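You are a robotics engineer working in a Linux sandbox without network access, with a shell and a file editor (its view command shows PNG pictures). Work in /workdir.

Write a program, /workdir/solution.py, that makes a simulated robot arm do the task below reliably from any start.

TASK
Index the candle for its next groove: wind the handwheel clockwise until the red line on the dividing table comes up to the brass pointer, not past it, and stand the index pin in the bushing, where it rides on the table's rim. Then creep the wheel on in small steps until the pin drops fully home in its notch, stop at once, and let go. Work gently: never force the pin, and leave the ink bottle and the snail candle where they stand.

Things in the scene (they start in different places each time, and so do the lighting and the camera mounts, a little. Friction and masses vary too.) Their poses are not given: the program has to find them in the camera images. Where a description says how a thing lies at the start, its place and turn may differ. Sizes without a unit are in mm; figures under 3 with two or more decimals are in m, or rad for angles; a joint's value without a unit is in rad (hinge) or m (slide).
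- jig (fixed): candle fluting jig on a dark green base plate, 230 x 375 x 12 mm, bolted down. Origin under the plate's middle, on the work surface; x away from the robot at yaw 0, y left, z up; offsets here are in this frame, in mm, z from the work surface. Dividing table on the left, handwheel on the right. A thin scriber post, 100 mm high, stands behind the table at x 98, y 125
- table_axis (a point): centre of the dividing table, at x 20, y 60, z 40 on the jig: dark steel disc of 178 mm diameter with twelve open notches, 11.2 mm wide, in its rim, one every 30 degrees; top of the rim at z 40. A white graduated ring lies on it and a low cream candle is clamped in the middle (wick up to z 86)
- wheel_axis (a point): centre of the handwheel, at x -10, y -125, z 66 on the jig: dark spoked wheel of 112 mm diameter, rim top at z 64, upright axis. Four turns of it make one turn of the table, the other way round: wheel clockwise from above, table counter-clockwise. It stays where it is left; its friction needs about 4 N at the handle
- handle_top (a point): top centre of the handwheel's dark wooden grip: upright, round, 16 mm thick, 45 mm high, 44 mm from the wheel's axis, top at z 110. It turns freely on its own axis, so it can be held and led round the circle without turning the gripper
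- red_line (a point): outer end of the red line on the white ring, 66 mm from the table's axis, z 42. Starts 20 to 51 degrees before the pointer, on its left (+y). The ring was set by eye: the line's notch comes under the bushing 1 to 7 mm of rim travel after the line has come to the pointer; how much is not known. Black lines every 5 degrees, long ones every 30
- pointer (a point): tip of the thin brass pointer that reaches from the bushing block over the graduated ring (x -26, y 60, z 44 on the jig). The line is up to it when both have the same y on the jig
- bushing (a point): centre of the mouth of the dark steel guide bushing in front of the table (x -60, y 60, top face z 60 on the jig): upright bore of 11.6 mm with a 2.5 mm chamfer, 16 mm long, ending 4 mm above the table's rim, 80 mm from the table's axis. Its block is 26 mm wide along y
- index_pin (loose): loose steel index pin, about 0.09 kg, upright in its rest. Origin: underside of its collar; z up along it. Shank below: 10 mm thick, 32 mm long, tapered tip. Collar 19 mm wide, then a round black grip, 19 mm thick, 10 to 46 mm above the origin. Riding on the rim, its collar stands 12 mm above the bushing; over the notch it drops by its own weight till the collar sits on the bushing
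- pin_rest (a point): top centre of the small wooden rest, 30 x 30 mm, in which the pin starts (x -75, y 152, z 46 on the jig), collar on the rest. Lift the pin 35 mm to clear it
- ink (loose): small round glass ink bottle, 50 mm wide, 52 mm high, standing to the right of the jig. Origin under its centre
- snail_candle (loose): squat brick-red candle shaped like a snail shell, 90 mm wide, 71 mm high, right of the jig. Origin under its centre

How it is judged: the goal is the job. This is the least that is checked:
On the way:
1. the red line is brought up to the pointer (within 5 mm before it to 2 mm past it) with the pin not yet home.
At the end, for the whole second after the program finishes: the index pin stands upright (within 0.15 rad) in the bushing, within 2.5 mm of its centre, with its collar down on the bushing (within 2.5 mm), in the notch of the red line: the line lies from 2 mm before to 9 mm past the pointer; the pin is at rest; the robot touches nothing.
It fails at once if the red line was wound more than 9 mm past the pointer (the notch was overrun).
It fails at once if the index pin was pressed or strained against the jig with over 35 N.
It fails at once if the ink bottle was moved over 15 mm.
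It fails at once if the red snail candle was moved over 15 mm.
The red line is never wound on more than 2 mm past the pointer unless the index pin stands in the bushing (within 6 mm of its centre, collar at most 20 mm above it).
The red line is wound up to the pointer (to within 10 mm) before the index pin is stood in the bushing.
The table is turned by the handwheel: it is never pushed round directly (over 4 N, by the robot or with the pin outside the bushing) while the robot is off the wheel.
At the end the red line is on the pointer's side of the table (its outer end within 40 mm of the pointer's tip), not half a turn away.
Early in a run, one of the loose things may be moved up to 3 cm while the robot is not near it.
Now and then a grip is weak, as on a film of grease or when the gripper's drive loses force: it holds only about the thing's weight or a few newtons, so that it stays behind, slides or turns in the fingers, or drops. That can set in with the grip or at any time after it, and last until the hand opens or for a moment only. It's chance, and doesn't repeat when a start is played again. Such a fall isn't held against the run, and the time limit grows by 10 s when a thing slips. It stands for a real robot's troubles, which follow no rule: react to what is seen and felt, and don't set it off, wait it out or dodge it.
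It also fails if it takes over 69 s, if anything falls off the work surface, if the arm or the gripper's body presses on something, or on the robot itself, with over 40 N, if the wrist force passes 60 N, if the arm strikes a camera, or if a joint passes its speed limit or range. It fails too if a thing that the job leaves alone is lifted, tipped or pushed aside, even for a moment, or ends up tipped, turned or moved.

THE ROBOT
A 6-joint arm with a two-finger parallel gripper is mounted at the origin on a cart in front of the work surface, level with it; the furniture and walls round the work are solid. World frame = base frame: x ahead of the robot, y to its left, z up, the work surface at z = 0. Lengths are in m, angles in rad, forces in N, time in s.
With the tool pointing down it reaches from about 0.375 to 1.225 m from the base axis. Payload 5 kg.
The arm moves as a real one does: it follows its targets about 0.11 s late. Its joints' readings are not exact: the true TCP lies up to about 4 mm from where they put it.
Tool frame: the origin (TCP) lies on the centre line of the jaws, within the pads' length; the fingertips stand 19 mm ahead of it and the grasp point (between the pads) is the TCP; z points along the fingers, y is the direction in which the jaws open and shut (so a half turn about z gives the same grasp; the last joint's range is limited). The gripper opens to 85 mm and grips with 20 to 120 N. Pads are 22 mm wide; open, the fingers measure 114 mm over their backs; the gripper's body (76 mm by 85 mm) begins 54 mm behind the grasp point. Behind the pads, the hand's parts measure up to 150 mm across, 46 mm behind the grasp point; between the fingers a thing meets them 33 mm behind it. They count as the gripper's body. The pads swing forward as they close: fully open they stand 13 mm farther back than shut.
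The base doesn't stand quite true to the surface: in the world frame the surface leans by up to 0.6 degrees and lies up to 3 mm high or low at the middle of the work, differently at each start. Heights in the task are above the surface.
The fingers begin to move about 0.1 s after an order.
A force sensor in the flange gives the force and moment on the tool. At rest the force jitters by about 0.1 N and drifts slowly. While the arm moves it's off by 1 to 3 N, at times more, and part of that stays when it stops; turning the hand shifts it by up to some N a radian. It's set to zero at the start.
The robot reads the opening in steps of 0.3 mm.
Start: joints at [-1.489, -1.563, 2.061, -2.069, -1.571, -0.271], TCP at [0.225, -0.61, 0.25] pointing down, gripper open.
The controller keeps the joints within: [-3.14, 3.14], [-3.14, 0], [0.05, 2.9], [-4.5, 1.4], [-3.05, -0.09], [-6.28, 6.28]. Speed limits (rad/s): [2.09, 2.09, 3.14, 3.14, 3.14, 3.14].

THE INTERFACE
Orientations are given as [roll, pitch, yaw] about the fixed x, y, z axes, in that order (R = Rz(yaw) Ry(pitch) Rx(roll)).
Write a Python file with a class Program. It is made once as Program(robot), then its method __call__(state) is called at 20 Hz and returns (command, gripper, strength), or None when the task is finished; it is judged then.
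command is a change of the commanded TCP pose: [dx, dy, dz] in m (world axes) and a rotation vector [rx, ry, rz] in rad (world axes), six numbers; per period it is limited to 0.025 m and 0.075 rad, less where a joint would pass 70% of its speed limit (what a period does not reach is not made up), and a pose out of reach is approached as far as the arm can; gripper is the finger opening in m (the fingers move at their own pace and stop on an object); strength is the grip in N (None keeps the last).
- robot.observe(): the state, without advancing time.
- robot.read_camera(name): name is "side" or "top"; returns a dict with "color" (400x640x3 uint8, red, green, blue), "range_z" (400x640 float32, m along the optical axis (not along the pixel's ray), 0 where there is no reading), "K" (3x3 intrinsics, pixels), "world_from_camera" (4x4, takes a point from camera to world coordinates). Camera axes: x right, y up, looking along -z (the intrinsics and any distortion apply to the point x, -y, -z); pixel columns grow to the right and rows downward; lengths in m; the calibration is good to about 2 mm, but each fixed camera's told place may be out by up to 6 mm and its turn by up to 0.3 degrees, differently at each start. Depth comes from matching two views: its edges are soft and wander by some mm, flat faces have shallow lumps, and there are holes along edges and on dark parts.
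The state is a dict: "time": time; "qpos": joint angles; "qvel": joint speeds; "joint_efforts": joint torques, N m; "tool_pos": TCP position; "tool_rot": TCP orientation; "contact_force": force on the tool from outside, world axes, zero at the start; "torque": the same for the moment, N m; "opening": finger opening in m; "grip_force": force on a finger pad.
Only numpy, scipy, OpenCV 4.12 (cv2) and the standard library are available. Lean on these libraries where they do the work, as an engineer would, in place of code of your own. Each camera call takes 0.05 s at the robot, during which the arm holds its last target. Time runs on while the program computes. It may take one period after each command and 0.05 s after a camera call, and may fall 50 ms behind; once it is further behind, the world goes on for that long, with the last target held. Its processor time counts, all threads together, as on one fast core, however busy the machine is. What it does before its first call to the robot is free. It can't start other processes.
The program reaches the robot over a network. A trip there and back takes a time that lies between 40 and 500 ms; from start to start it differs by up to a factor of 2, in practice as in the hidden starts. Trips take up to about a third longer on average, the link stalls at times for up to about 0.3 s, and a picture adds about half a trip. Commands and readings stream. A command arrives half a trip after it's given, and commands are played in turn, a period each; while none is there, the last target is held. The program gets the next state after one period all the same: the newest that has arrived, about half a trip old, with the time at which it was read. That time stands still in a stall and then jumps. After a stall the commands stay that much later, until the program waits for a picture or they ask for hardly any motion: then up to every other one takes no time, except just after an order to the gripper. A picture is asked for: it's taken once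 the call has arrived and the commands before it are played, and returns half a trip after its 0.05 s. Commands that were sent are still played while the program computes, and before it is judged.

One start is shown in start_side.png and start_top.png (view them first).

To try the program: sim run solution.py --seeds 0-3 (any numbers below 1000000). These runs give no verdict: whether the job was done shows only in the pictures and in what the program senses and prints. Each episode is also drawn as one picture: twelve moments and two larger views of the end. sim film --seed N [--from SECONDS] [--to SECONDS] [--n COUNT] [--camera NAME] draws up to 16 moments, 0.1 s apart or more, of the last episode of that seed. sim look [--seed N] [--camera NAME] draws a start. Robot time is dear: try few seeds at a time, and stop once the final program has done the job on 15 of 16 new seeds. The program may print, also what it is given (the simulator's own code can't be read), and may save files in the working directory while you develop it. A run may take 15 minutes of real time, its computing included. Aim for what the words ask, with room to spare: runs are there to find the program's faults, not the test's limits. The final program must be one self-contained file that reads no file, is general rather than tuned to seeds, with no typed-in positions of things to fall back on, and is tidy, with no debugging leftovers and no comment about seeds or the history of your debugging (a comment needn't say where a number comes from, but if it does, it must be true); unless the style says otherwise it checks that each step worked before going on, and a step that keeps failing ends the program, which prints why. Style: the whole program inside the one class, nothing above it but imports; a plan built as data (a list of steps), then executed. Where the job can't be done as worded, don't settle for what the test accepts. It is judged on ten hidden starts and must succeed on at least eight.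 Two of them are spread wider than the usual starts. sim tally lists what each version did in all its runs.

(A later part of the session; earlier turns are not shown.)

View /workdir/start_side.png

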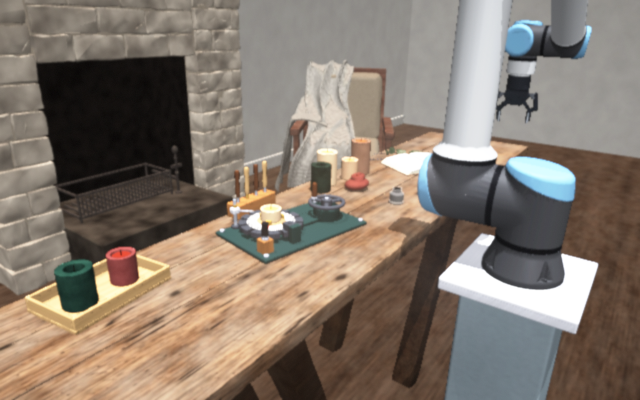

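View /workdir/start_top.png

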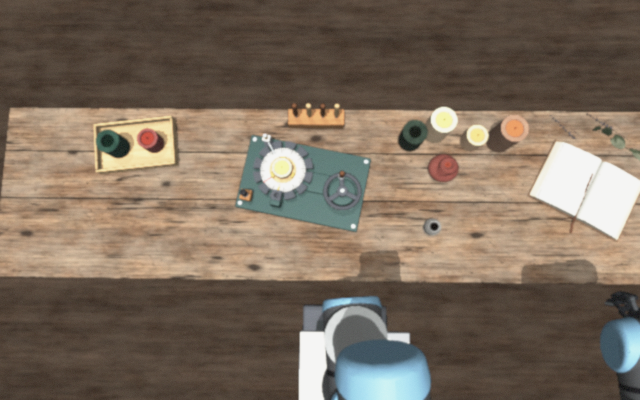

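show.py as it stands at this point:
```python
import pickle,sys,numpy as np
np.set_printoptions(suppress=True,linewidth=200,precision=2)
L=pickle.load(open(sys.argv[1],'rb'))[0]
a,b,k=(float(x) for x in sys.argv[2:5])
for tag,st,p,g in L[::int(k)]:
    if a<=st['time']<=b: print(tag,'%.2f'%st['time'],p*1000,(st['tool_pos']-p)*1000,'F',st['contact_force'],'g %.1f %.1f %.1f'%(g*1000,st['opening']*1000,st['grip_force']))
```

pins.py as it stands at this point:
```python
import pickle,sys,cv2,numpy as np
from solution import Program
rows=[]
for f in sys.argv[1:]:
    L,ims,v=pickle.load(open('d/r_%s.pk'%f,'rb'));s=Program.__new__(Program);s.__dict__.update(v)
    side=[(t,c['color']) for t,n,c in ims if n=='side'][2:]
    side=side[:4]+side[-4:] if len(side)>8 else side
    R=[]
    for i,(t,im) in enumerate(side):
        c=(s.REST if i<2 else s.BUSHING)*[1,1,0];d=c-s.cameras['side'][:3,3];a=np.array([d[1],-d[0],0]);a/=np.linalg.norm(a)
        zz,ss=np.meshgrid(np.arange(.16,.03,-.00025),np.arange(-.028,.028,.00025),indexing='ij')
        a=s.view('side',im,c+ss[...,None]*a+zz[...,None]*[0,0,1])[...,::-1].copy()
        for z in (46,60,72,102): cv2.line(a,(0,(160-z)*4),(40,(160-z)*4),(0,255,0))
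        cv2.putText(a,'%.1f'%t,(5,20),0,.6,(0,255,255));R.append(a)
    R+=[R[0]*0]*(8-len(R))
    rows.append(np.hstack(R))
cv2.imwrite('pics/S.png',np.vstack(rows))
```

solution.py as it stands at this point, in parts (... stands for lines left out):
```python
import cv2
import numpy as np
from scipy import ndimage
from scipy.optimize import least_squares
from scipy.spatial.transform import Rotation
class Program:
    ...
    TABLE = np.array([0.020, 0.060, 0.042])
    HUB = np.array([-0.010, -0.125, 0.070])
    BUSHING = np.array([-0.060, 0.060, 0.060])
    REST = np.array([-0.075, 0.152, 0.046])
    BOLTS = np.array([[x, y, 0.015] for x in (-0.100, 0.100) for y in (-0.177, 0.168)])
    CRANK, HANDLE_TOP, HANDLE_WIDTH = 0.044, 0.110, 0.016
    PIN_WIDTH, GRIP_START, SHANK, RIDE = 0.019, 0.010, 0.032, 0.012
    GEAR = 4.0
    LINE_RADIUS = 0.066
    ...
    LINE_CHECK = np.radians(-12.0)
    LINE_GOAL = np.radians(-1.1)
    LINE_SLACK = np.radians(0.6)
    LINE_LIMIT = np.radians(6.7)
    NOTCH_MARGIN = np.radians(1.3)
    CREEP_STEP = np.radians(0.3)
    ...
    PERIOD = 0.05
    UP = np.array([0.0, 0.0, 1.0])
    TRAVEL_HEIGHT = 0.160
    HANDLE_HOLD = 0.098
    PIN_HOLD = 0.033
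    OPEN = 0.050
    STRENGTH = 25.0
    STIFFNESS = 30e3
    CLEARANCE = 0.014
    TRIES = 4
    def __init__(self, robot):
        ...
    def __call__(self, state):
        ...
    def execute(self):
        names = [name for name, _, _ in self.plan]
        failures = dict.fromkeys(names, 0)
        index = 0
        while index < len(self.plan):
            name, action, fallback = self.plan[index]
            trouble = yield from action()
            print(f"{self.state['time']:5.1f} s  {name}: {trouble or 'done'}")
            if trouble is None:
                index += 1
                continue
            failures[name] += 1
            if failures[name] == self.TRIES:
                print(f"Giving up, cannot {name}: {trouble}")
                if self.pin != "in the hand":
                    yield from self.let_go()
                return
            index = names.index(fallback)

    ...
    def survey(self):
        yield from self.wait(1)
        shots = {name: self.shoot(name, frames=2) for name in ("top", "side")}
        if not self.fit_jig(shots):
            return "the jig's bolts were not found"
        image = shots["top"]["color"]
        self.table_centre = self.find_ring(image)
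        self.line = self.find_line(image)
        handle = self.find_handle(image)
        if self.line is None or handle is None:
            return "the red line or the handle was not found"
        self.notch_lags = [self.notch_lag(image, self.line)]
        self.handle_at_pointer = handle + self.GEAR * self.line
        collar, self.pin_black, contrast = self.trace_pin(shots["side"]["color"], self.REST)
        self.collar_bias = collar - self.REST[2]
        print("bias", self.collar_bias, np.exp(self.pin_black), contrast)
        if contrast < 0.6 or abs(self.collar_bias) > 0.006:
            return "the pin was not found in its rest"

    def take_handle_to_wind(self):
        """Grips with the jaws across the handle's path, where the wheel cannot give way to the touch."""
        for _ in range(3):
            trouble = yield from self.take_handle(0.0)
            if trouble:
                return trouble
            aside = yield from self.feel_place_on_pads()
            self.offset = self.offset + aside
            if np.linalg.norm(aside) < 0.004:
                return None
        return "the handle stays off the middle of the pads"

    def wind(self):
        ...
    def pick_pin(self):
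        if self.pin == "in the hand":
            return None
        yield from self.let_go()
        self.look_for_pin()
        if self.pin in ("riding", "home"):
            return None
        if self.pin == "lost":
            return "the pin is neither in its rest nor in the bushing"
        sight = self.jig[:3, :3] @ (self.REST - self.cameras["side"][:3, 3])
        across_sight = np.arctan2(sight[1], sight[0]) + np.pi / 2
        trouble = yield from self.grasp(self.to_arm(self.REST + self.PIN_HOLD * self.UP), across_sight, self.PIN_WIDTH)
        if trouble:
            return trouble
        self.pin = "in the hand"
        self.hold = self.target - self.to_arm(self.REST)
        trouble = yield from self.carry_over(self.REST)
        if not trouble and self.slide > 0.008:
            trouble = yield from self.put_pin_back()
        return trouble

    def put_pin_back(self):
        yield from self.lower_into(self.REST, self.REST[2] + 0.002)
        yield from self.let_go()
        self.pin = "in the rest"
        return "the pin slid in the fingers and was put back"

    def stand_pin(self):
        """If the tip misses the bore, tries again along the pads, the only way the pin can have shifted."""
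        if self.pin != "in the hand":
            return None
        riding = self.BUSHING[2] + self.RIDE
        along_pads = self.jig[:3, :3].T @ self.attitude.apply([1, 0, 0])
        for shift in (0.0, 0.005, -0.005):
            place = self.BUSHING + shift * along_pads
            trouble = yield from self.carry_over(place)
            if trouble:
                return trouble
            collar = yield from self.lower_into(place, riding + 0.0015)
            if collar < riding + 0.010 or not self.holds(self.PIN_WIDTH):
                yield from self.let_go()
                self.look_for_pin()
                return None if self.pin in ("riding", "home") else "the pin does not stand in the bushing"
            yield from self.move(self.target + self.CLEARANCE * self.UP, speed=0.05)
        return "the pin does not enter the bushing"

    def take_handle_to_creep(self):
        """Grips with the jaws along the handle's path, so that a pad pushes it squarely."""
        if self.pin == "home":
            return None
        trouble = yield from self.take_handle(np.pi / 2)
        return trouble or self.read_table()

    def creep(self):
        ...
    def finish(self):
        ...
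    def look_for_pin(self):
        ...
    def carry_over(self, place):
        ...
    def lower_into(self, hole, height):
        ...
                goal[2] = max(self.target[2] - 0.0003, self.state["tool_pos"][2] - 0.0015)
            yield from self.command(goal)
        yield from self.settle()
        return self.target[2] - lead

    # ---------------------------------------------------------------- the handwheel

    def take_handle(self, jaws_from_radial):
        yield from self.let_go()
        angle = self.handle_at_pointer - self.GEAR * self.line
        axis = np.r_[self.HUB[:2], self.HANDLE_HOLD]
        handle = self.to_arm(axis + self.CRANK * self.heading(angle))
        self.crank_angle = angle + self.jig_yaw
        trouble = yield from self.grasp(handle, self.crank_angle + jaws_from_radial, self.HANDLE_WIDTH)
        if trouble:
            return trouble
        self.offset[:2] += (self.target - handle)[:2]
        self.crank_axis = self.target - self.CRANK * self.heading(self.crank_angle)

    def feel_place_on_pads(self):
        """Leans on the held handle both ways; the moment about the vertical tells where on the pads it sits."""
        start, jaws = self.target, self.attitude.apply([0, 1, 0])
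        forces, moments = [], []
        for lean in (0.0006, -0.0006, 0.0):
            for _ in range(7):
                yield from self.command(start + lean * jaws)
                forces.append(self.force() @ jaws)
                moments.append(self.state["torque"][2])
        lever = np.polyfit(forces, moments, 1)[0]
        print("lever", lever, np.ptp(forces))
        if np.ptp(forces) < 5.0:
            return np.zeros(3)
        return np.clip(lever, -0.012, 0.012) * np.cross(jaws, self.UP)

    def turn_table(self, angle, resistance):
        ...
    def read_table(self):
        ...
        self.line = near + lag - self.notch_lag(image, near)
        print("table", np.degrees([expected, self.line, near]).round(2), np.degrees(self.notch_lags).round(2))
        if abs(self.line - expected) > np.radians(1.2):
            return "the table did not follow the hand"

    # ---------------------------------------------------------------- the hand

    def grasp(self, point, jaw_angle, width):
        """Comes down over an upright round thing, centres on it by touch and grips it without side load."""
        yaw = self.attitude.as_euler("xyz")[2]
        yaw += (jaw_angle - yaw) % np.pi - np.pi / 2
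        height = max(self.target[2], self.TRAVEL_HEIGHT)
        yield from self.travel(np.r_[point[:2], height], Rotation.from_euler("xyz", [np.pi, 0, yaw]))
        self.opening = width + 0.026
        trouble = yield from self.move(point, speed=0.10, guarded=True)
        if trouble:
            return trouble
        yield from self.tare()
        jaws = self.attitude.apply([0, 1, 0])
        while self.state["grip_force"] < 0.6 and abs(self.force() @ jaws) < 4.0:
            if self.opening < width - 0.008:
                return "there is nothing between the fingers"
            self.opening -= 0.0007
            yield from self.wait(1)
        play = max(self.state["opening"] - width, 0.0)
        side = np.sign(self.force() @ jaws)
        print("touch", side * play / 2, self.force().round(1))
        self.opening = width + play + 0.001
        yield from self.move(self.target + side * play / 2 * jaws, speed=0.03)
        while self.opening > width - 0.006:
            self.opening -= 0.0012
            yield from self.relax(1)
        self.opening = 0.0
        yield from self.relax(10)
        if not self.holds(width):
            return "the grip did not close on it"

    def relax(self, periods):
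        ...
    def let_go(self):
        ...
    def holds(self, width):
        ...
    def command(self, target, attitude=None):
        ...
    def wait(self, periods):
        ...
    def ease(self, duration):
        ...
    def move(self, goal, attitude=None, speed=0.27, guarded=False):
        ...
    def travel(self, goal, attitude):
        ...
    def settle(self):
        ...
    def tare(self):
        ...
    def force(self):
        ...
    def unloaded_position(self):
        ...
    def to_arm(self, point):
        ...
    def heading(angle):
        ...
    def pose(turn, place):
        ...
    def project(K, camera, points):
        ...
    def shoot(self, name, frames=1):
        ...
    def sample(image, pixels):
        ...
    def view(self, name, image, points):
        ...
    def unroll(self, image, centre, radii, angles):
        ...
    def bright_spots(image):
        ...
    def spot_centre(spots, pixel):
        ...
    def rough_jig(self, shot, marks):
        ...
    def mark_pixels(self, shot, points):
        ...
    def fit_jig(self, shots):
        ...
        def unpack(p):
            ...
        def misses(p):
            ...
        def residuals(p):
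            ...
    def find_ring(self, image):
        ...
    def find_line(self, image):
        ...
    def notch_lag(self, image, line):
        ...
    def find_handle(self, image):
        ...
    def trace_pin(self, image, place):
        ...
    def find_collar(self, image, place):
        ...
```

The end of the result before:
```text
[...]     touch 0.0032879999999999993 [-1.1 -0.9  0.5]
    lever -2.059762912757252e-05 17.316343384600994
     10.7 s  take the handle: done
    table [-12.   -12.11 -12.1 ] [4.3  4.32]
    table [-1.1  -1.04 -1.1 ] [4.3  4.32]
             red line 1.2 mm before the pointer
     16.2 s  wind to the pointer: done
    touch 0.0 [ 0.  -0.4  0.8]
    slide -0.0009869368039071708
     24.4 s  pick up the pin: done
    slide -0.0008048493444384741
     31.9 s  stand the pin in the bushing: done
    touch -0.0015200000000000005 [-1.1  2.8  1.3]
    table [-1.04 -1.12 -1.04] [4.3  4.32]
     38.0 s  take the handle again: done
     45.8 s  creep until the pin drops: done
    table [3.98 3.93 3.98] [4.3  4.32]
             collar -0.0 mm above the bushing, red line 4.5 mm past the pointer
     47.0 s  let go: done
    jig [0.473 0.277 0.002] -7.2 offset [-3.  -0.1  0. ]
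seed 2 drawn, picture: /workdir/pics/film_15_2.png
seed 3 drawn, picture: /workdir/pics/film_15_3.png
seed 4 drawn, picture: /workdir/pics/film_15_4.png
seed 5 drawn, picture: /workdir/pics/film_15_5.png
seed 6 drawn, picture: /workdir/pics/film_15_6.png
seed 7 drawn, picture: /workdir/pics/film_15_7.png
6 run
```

```bash
cd /workdir; python3 show.py d/r_a7a0ca.pk 27 38.6 3; python3 pins.py a7a0ca 123df4 6c6788; cat > fs.py <<'E'
import pickle,sys,numpy as np
for f in sys.argv[1:]:
    L,ims,v=pickle.load(open('d/r_%s.pk'%f,'rb'))
    F=np.array([st['contact_force'] for _,st,p,g in L]);o=np.array([st['opening'] for _,st,p,g in L]);G=np.array([st['grip_force'] for _,st,p,g in L]);P=np.array([p for _,st,p,g in L])
    J=v['jig'];Q=(P-J[:3,3])@J[:3,:3]
    n=np.linalg.norm(F,axis=1);c=G>.5
    r=c&(Q[:,1]>.13);b=c&(abs(Q[:,1]-.06)<.01);w=c&(Q[:,1]<0);t=np.arange(len(L))>np.flatnonzero(b).max()
    print(f,'rest %.1f bush %.1f wheel %.1f creep %.1f fric %.1f'%(n[r].max(),n[b].max(),n[w].max(),n[w&t].max(initial=0),v['wheel_friction']))
E
python3 fs.py 6c6788 16e0a7 123df4 a7a0ca f334a7 d212ce
```

View /workdir/pics/S.png

```text
 27.02 [451.02 489.62  80.75] [-0.   -0.   -0.01] F [ 0.05 -0.16  0.29] g 38.7 41.6 0.0
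 27.19 [451.02 489.62  80.75] [-0.    0.   -0.01] F [-0.11  0.23 -0.26] g 36.6 38.9 0.0
 27.34 [451.02 489.62  80.75] [-0.    0.   -0.01] F [-0.19  0.15  0.07] g 34.5 36.7 0.0
 27.45 [451.02 489.62  80.75] [-0.    0.01 -0.01] F [-0.05  0.21  0.02] g 32.4 35.4 0.0
 27.64 [451.02 489.62  80.75] [-0. -0. -0.] F [-0.4   0.36 -0.22] g 30.3 33.2 0.0
 27.79 [451.02 489.62  80.75] [-0.    0.   -0.01] F [-0.26  0.27 -0.08] g 28.2 32.6 0.0
 27.94 [451.02 489.62  80.75] [-0.    0.01 -0.  ] F [-0.07  0.01 -0.37] g 26.1 30.5 0.0
 28.08 [451.02 489.62  80.75] [-0.    0.01 -0.01] F [ 0.02  0.09 -0.36] g 24.0 28.6 0.0
 28.24 [451.02 489.62  80.75] [-0.01 -0.   -0.  ] F [-0.29  0.05  0.37] g 21.9 26.1 0.0
 28.39 [451.02 489.62  80.75] [-0.03 -0.04 -0.02] F [-0.54 -0.24  0.74] g 19.8 24.2 0.6
 28.53 [449.12 487.85  80.75] [ 1.74  1.63 -0.03] F [-4.79 -4.73  6.46] g 25.2 22.3 3.1
 28.68 [449.12 487.85  80.75] [1.57 1.47 0.01] F [-9.88 -8.99 14.19] g 25.2 20.1 7.0
 28.83 [449.12 487.85  80.75] [0.48 0.44 0.02] F [-0.43 -0.13 -0.65] g 25.2 25.3 0.0
 28.99 [449.24 487.97  80.74] [-0.11 -0.09  0.02] F [-0.17  0.03 -0.56] g 21.6 25.3 0.0
 29.14 [449.16 487.89  80.73] [-0.02 -0.02  0.02] F [ 0.23 -0.25 -0.1 ] g 18.0 25.3 0.0
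 29.29 [449.17 487.92  80.73] [0.05 0.04 0.  ] F [ 0.04  0.41 -0.18] g 14.4 21.8 0.0
 29.44 [449.18 487.92  80.73] [-0.09 -0.09 -0.04] F [-4.97 -3.95  7.27] g 0.0 18.5 16.6
 29.59 [449.02 487.78  80.86] [ 0.03  0.04 -0.11] F [-3.62 -3.46  5.35] g 0.0 18.2 25.6
 29.73 [448.96 487.73  80.91] [ 0.08  0.08 -0.15] F [-3.31 -3.5   4.95] g 0.0 18.2 25.6
 29.89 [448.93 487.71  80.88] [ 0.02  0.02 -0.08] F [-1.1  -1.06  0.31] g 0.0 18.2 25.0
 30.04 [448.94 487.68  85.94] [-0.05  0.01 -5.11] F [-0.09 -0.23 -1.14] g 0.0 18.2 24.9
 30.19 [448.94 487.61  99.4 ] [ -0.1    0.05 -18.51] F [ 0.09  0.07 -1.55] g 0.0 18.2 24.9
 30.34 [448.95 487.51 116.73] [ -0.22   0.04 -31.97] F [-0.2   0.37 -2.19] g 0.0 18.2 24.9
 30.49 [448.96 487.43 132.09] [ -0.17   0.09 -35.52] F [-0.26 -0.42 -2.  ] g 0.0 18.2 24.9
 30.63 [448.97 487.38 140.3 ] [ -0.1    0.09 -28.11] F [-0.35  0.98 -0.66] g 0.0 18.5 9.5
 30.79 [448.97 487.38 140.88] [  0.03   0.1  -11.89] F [ 0.21 -0.07 -1.21] g 0.0 18.0 29.0
 30.94 [448.97 487.38 140.88] [ 0.08  0.09 -2.21] F [-0.21  0.23 -1.52] g 0.0 18.0 29.0
 31.24 [449.03 486.97 140.89] [-0.12  0.37 -0.1 ] F [ 0.26 -0.28 -1.68] g 0.0 18.0 29.0
 31.38 [449.86 481.03 141.06] [-0.83  5.5  -0.24] F [ 0.09  0.13 -1.83] g 0.0 18.0 29.0
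 31.54 [451.36 468.87 141.41] [-1.46 11.3  -0.41] F [-0.69  0.13 -0.53] g 0.0 18.0 29.0
 31.68 [453.   452.43 141.89] [-1.7  16.39 -0.55] F [ 0.29  0.07 -2.4 ] g 0.0 18.0 29.0
 31.84 [454.27 434.28 142.42] [-1.28 17.43 -0.59] F [ 0.63  0.42 -0.34] g 0.0 18.0 29.0
 31.98 [454.94 417.21 142.92] [-0.79 18.12 -0.6 ] F [ 0.43  0.19 -1.45] g 0.0 18.0 29.0
 32.13 [455.11 403.77 143.32] [-0.27 14.96 -0.51] F [-0.23 -0.9  -1.87] g 0.0 18.0 29.0
 32.28 [455.07 395.91 143.56] [ 0.    9.24 -0.33] F [ 0.92  0.02 -1.49] g 0.0 18.0 29.0
 32.43 [455.04 394.36 143.61] [-0.04  2.53 -0.16] F [ 0.16  0.45 -1.2 ] g 0.0 18.0 29.0
 32.72 [455.04 394.36 143.19] [-0.07 -0.02  0.34] F [-0.47  0.24 -1.29] g 0.0 18.0 29.0
 32.87 [455.04 394.36 138.11] [-0.    0.    4.65] F [ 0.34 -0.36 -0.89] g 0.0 18.0 29.0
 33.02 [455.04 394.36 133.03] [-0.02  0.    5.1 ] F [-0.16  0.44 -1.13] g 0.0 18.0 29.0
 33.17 [455.04 394.36 132.61] [-0.14 -0.06  0.84] F [ 0.41 -0.36 -1.6 ] g 0.0 18.0 29.0
 33.32 [455.04 394.36 132.61] [-0.1  -0.05 -0.06] F [ 0.41  0.12 -1.02] g 0.0 18.0 29.0
 33.47 [455.04 394.36 132.61] [-0.08 -0.03 -0.09] F [ 0.3  -0.15 -1.07] g 0.0 18.0 29.0
 33.62 [455.   394.35 132.01] [-0.03 -0.01  0.5 ] F [-0.09  0.24 -0.38] g 0.0 18.0 29.0
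 33.76 [454.98 394.34 131.11] [-0.03 -0.01  0.88] F [ 0.    0.08 -0.21] g 0.0 18.0 29.0
 33.92 [454.95 394.33 130.21] [-0.03 -0.02  0.84] F [-0.11 -0.02 -0.18] g 0.0 18.0 29.0
 33.94 [454.92 394.32 129.4 ] [-0.01 -0.01  1.5 ] F [-0.05 -0.04  0.47] g 0.0 18.0 29.0
 34.22 [454.88 394.31 128.8 ] [-0.02 -0.02  0.87] F [-0.02  0.35  0.65] g 0.0 18.0 29.0
 34.36 [454.86 394.31 127.9 ] [-0.04 -0.02  1.08] F [-0.51  0.17  0.1 ] g 0.0 18.0 29.0
 34.52 [454.81 394.3  127.  ] [-0.02 -0.01  1.05] F [-0.6   0.06  0.02] g 0.0 18.0 29.0
 34.67 [454.78 394.29 126.1 ] [-0.04 -0.02  1.04] F [-0.48  0.35  0.2 ] g 0.0 18.0 29.0
 34.81 [454.74 394.28 125.2 ] [-0.02 -0.02  1.1 ] F [-0.21 -0.01 -0.27] g 0.0 18.0 29.0
 34.97 [454.7  394.27 124.3 ] [-0.02 -0.01  1.04] F [-1.02  0.32  0.01] g 0.0 18.0 29.0
 35.12 [454.66 394.27 123.4 ] [-0.03 -0.01  1.05] F [-0.62  0.82 -0.53] g 0.0 18.0 29.0
 35.26 [454.63 394.26 122.5 ] [-0.03 -0.02  1.09] F [-0.02 -0.3   0.49] g 0.0 18.0 29.0
 35.42 [454.59 394.25 121.6 ] [-0.03 -0.01  1.04] F [-0.52  0.33  0.28] g 0.0 18.0 29.0
 35.56 [454.55 394.24 120.7 ] [-0.03 -0.02  1.09] F [-0.67 -0.35  0.29] g 0.0 18.0 29.0
 35.71 [454.51 394.23 119.8 ] [-0.01 -0.01  1.11] F [-0.79  0.05  0.19] g 0.0 18.0 29.0
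 35.87 [454.47 394.22 118.9 ] [-0.03 -0.02  1.04] F [-0.62  0.18  0.14] g 0.0 18.0 29.0
 36.02 [454.43 394.22 118.  ] [-0.02 -0.02  1.05] F [-0.31  0.28 -0.17] g 0.0 18.0 29.0
 36.16 [454.4  394.21 117.1 ] [-0.03 -0.02  1.1 ] F [-0.34  0.77 -0.28] g 0.0 18.0 29.0
 36.32 [454.36 394.21 116.2 ] [-0.03 -0.02  1.05] F [0.03 0.42 0.34] g 0.0 18.0 29.0
 36.47 [454.33 394.2  115.3 ] [-0.04 -0.02  1.05] F [-0.3   0.33  0.12] g 0.0 18.0 29.0
 36.61 [454.29 394.19 114.4 ] [-0.03 -0.01  1.1 ] F [-0.25 -0.19  0.09] g 0.0 18.0 29.0
 36.77 [454.25 394.17 113.5 ] [-0.03 -0.01  1.05] F [-0.36 -0.03 -0.38] g 0.0 18.0 29.0
 36.92 [454.21 394.16 112.6 ] [-0.03 -0.02  1.05] F [-0.43 -0.19  0.12] g 0.0 18.0 29.0
 37.06 [454.17 394.14 111.7 ] [-0.03 -0.01  1.1 ] F [-0.64  0.25 -0.43] g 0.0 18.0 29.0
 37.19 [454.14 394.14 111.1 ] [-0.03 -0.02  0.9 ] F [-0.61  0.14 -0.01] g 0.0 18.0 29.0
 37.19 [454.14 394.14 111.1 ] [-0.03 -0.02  0.9 ] F [-0.61  0.14 -0.01] g 0.0 18.0 29.0
 37.52 [454.14 394.14 111.1 ] [-0.08 -0.04 -0.08] F [-0.58  0.16  0.16] g 50.0 18.0 29.0
 37.67 [454.14 394.14 111.1 ] [-0.07 -0.03 -0.08] F [-0.87  0.02  0.77] g 50.0 19.3 0.0
 37.81 [454.14 394.14 111.1 ] [-0.01  0.   -0.  ] F [-0.75  0.24  1.11] g 50.0 40.0 0.0
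 37.97 [454.14 394.14 123.33] [ -0.07  -0.03 -12.1 ] F [-0.6  -0.35  0.61] g 50.0 50.0 0.0
 38.12 [454.14 394.14 147.78] [ -0.26  -0.15 -28.15] F [-1.04  0.35 -1.05] g 50.0 50.0 0.0
 38.26 [454.14 394.14 160.  ] [  0.02   0.   -19.77] F [-0.15 -0.71  1.36] g 50.0 50.0 0.0
 38.42 [454.14 394.14 160.  ] [ 0.32  0.18 -2.44] F [ 0.04 -0.34  0.8 ] g 50.0 50.0 0.0
6c6788 rest 6.5 bush 2.6 wheel 21.5 creep 6.3 fric 4.0
16e0a7 rest 7.3 bush 1.9 wheel 13.9 creep 6.9 fric 4.0
123df4 rest 5.5 bush 2.6 wheel 13.7 creep 5.0 fric 4.4
a7a0ca rest 19.5 bush 2.2 wheel 16.3 creep 4.9 fric 4.1
f334a7 rest 11.8 bush 2.3 wheel 14.7 creep 6.3 fric 4.4
d212ce rest 4.0 bush 2.1 wheel 16.5 creep 5.2 fric 4.3
```

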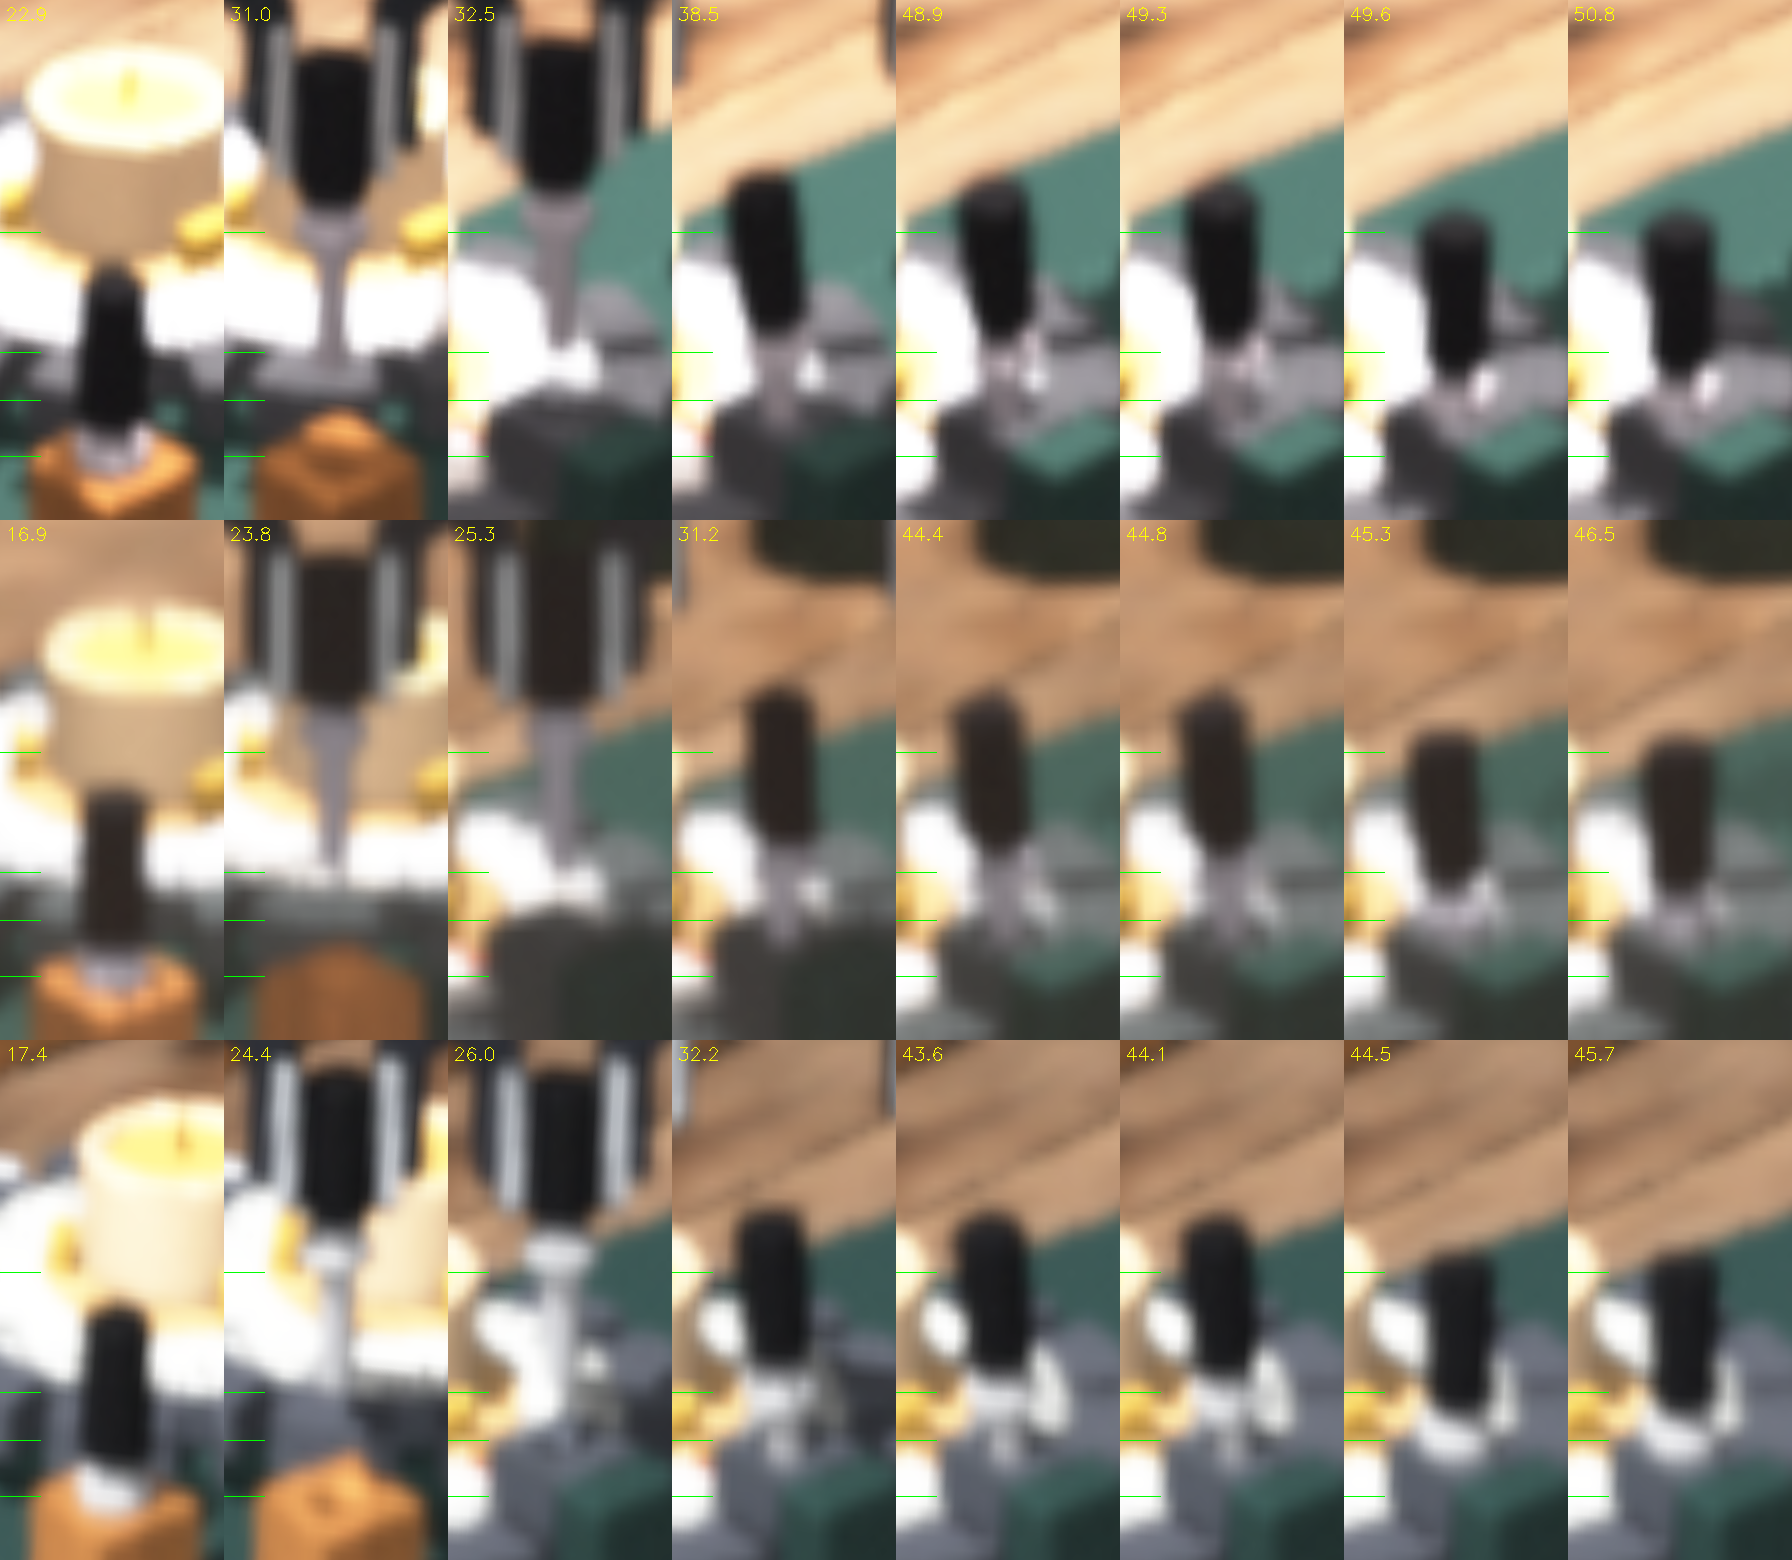

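```bash
cd /workdir; python3 - <<'E'
s=open('solution.py').read()
def between(a,b,new):
    global s
    i=s.index(a);j=s.index(b,i);s=s[:i]+new+s[j:]
def rep(a,b):
    global s
    assert s.count(a)==1,a
    s=s.replace(a,b)
rep("def grasp(self, point, jaw_angle, width):","def grasp(self, point, jaw_angle, width, gap):")
rep("width + 0.026","width + gap")
rep('''            if self.opening < width - 0.008:
                return "there is nothing between the fingers"
            self.opening -= 0.0007
''','''            if self.state["opening"] < width - 0.004:
                return "there is nothing between the fingers"
            # The order never runs far ahead of the reading, so the touch stays light if the link stalls.
            self.opening = max(self.opening - 0.0008, self.state["opening"] - gap / 8)
''')
rep("self.take_handle(0.0)","self.take_handle(0.0, gap=0.026)")
rep("self.take_handle(np.pi / 2)","self.take_handle(np.pi / 2, gap=0.020)")
rep("def take_handle(self, jaws_from_radial):","def take_handle(self, jaws_from_radial, gap):")
rep("jaws_from_radial, self.HANDLE_WIDTH)","jaws_from_radial, self.HANDLE_WIDTH, gap)")
rep("(0.0006, -0.0006, 0.0)","(0.0005, -0.0005, 0.0)")
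rep("np.linalg.norm(aside) < 0.004","np.linalg.norm(aside) < 0.005")
between("        trouble = yield from self.grasp(self.to_arm(self.REST","    def stand_pin",'''        grip = self.to_arm(self.REST + self.PIN_HOLD * self.UP)
        trouble = yield from self.grasp(grip, across_sight, self.PIN_WIDTH, gap=0.016)
        if trouble:
            return trouble
        self.pin = "in the hand"
        self.hold = self.target - self.to_arm(self.REST)
        trouble = yield from self.carry_over(self.REST)
        if self.pin != "in the hand":
            return trouble
        if trouble or self.slide > 0.0025 or self.state["grip_force"] < self.STRENGTH / 2:
            yield from self.lower_into(self.REST, self.REST[2] + 0.010)
            yield from self.let_go()
            self.pin = "in the rest"
            return trouble or "the grip on the pin is weak, so it was put back"

''')
open('solution.py','w').write(s)
E
cat > inj.py <<'E'

_Logged=Program
class Program(_Logged):
    n=0;done=()
    def __call__(s,st):
        c=super().__call__(st)
        if c is None or not hasattr(s,'collar_bias'): return c
        q=(s.target-s.jig[:3,3])@s.jig[:3,:3]
        def once(name,cond,n,g):
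            if name in MODE and cond and name not in s.done: s.done+=(name,);s.n=n;s.g=g;print('INJECT',name,st['time'])
        once('wind',s.wheel_loads and len(s.wheel_loads)>25,14,.03)
        once('behind',s.pin=='in the hand',16,.024)
        once('slide',s.pin=='in the hand' and q[2]>.11,2,.0188)
        once('drop',s.pin=='in the hand' and q[1]<DROPY,6,.026)
        once('creep',s.pin=='riding' and s.line>0,8,.03)
        if s.n: s.n-=1;c=(c[0],s.g,c[2])
        return c
E
(cat solution.py wrap.py inj.py; echo "MODE=('wind','behind');DROPY=0") > dev.py; sim run dev.py --seeds 8 | grep -v '^ *creep'
(cat solution.py wrap.py inj.py; echo "MODE=('slide','creep');DROPY=0") > dev.py; sim run dev.py --seeds 9 | grep -v '^ *creep'
(cat solution.py wrap.py inj.py; echo "MODE=('drop',);DROPY=.125") > dev.py; sim run dev.py --seeds 10-11 | grep -v '^ *creep'
```

```text
seed 8: ran (68.14 s)
  peaks (forces smoothed over 0.04 s; joint_speed as a share of its limit): {'wrist_N': 15.62, 'joint_speed': 0.56}
  printed:
    log cb03e2
    bias 0.0014110914133570115 77.23843 1.0759363
      0.0 s  survey the jig: done
    touch 0.004512 [-3.   2.4  2.5]
    lever 0.005747629879101401 10.460943174980482
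    touch 0.00016000000000000042 [-0.7  0.6  1. ]
    lever -6.949561612932757e-05 10.339367707213258
     17.3 s  take the handle: done
    INJECT wind 18.5917
    table [-12.49 -14.94 -15.  ] [3.65 3.54]
     18.9 s  wind to the pointer: the table did not follow the hand
    touch -0.0005679999999999991 [-0.9 -4.   1. ]
    lever 0.002165438037484263 10.388592966542596
     27.2 s  take the handle: done
    table [-12.   -12.26 -12.5 ] [3.65 3.54 3.23]
    table [-1.1 -1.  -1.1] [3.65 3.54 3.23]
             red line 1.2 mm before the pointer
     29.6 s  wind to the pointer: done
    touch -0.002876 [-1.5 -1.   1. ]
    INJECT behind 36.5083
     37.5 s  pick up the pin: the pin slipped out of the fingers
    touch -0.002876 [-1.2 -1.2  1.4]
    slide -0.0017636470943689503
     43.9 s  pick up the pin: done
    slide -0.0009072881638268054
     51.5 s  stand the pin in the bushing: done
    touch 0.0011120000000000001 [-0.9  1.   0.7]
    table [-1.   -1.08 -1.  ] [3.65 3.54 3.23]
     58.3 s  take the handle again: done
     65.1 s  creep until the pin drops: done
    table [2.97 2.75 2.97] [3.65 3.54 3.23]
             collar -0.2 mm above the bushing, red line 3.2 mm past the pointer
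     66.4 s  let go: done
    jig [0.506 0.282 0.002] 10.4 offset [2.5 6.8 0. ]
seed 8 drawn, picture: /workdir/pics/film_16_8.png
1 run
seed 9: ran (53.56 s)
  peaks (forces smoothed over 0.04 s; joint_speed as a share of its limit): {'wrist_N': 14.04, 'joint_speed': 0.46}
  printed:
    log a2d7e1
    bias 0.00168485721682312 70.30409 1.0223327
      0.0 s  survey the jig: done
    touch 0.005327999999999999 [-1.7  0.8  1. ]
    lever -0.003873049557629664 10.176045656327723
     10.2 s  take the handle: done
    table [-12.   -11.96 -11.8 ] [3.86 4.17]
    table [-1.1  -1.12 -1.1 ] [3.86 4.17]
             red line 1.3 mm before the pointer
     14.1 s  wind to the pointer: done
    touch 0.0001559999999999999 [-3.4 -3.3  4.9]
    INJECT slide 22.3333
    slide -0.0009151718802750258
     23.0 s  pick up the pin: done
    slide -0.0004297934140334997
     30.6 s  stand the pin in the bushing: done
    touch 0.0012479999999999991 [ 0.7 -2.3 -0. ]
    table [-1.12 -0.95 -1.12] [3.86 4.17]
     36.7 s  take the handle again: done
    INJECT creep 38.525
    table [ 0.25 -0.06  0.25] [3.86 4.17]
     38.9 s  creep until the pin drops: the handle slipped in the fingers
    touch 0.0007039999999999998 [ 0.8 -2.3 -0.6]
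    table [-0.06  0.12 -0.06] [3.86 4.17]
     44.9 s  take the handle again: done
     50.5 s  creep until the pin drops: done
    table [3.42 3.24 3.42] [3.86 4.17]
             collar 0.2 mm above the bushing, red line 3.7 mm past the pointer
     51.8 s  let go: done
    jig [ 0.589  0.279 -0.002] 10.2 offset [-5.9 -1.1  0. ]
seed 9 drawn, picture: /workdir/pics/film_17_9.png
1 run
seed 10: ran (25.91 s)
  peaks (forces smoothed over 0.04 s; joint_speed as a share of its limit): {'wrist_N': 8.99, 'joint_speed': 0.54}
  printed:
    log cb02f1
    bias 0.0022820573405683206 79.41341 0.7450752
      0.0 s  survey the jig: done
    touch 0.0009759999999999994 [ 0.2 -1.9  0.3]
    lever 0.00043703381580238043 10.146683938063829
      9.7 s  take the handle: done
    table [-12.   -11.96 -11.8 ] [3.5  3.81]
    table [-1.1 -1.  -1.1] [3.5  3.81]
             red line 1.2 mm before the pointer
     13.1 s  wind to the pointer: done
    touch 0.001380000000000001 [-1.4 -1.1  2. ]
    slide -0.0009238369055092482
     21.5 s  pick up the pin: done
    INJECT drop 22.025
     23.0 s  stand the pin in the bushing: the pin slipped out of the fingers
     24.1 s  pick up the pin: the pin is neither in its rest nor in the bushing
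     24.1 s  pick up the pin: the pin is neither in its rest nor in the bushing
     24.1 s  pick up the pin: the pin is neither in its rest nor in the bushing
     24.1 s  pick up the pin: the pin is neither in its rest nor in the bushing
    Giving up, cannot pick up the pin: the pin is neither in its rest nor in the bushing
    jig [0.582 0.126 0.   ] -9.7 offset [-0.2 -1.   0. ]
seed 11: ran (27.95 s, 0.06 s of it while the program computed)
  peaks (forces smoothed over 0.04 s; joint_speed as a share of its limit): {'wrist_N': 14.36, 'joint_speed': 0.32}
  printed:
    log b8d329
    bias 0.0028335508080229097 63.225002 1.2102981
      0.0 s  survey the jig: done
    touch 0.0012479999999999991 [-1.6  0.6  1. ]
    lever -0.0017182645485713179 12.765302467253255
     10.1 s  take the handle: done
    table [-12.   -12.07 -12.  ] [3.08 3.22]
    table [-1.1  -1.02 -1.1 ] [3.08 3.22]
             red line 1.2 mm before the pointer
     14.9 s  wind to the pointer: done
    touch 0.0 [-0.8 -0.7  1. ]
    slide -0.00013676006346942382
     23.6 s  pick up the pin: done
    INJECT drop 24.1167
     25.1 s  stand the pin in the bushing: the pin slipped out of the fingers
     26.2 s  pick up the pin: the pin is neither in its rest nor in the bushing
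     26.2 s  pick up the pin: the pin is neither in its rest nor in the bushing
     26.2 s  pick up the pin: the pin is neither in its rest nor in the bushing
     26.2 s  pick up the pin: the pin is neither in its rest nor in the bushing
    Giving up, cannot pick up the pin: the pin is neither in its rest nor in the bushing
    jig [0.483 0.225 0.   ] -13.5 offset [-1.5 -1.3  0. ]
seed 10 drawn, picture: /workdir/pics/film_19_10.png
seed 11 drawn, picture: /workdir/pics/film_19_11.png
2 run
```

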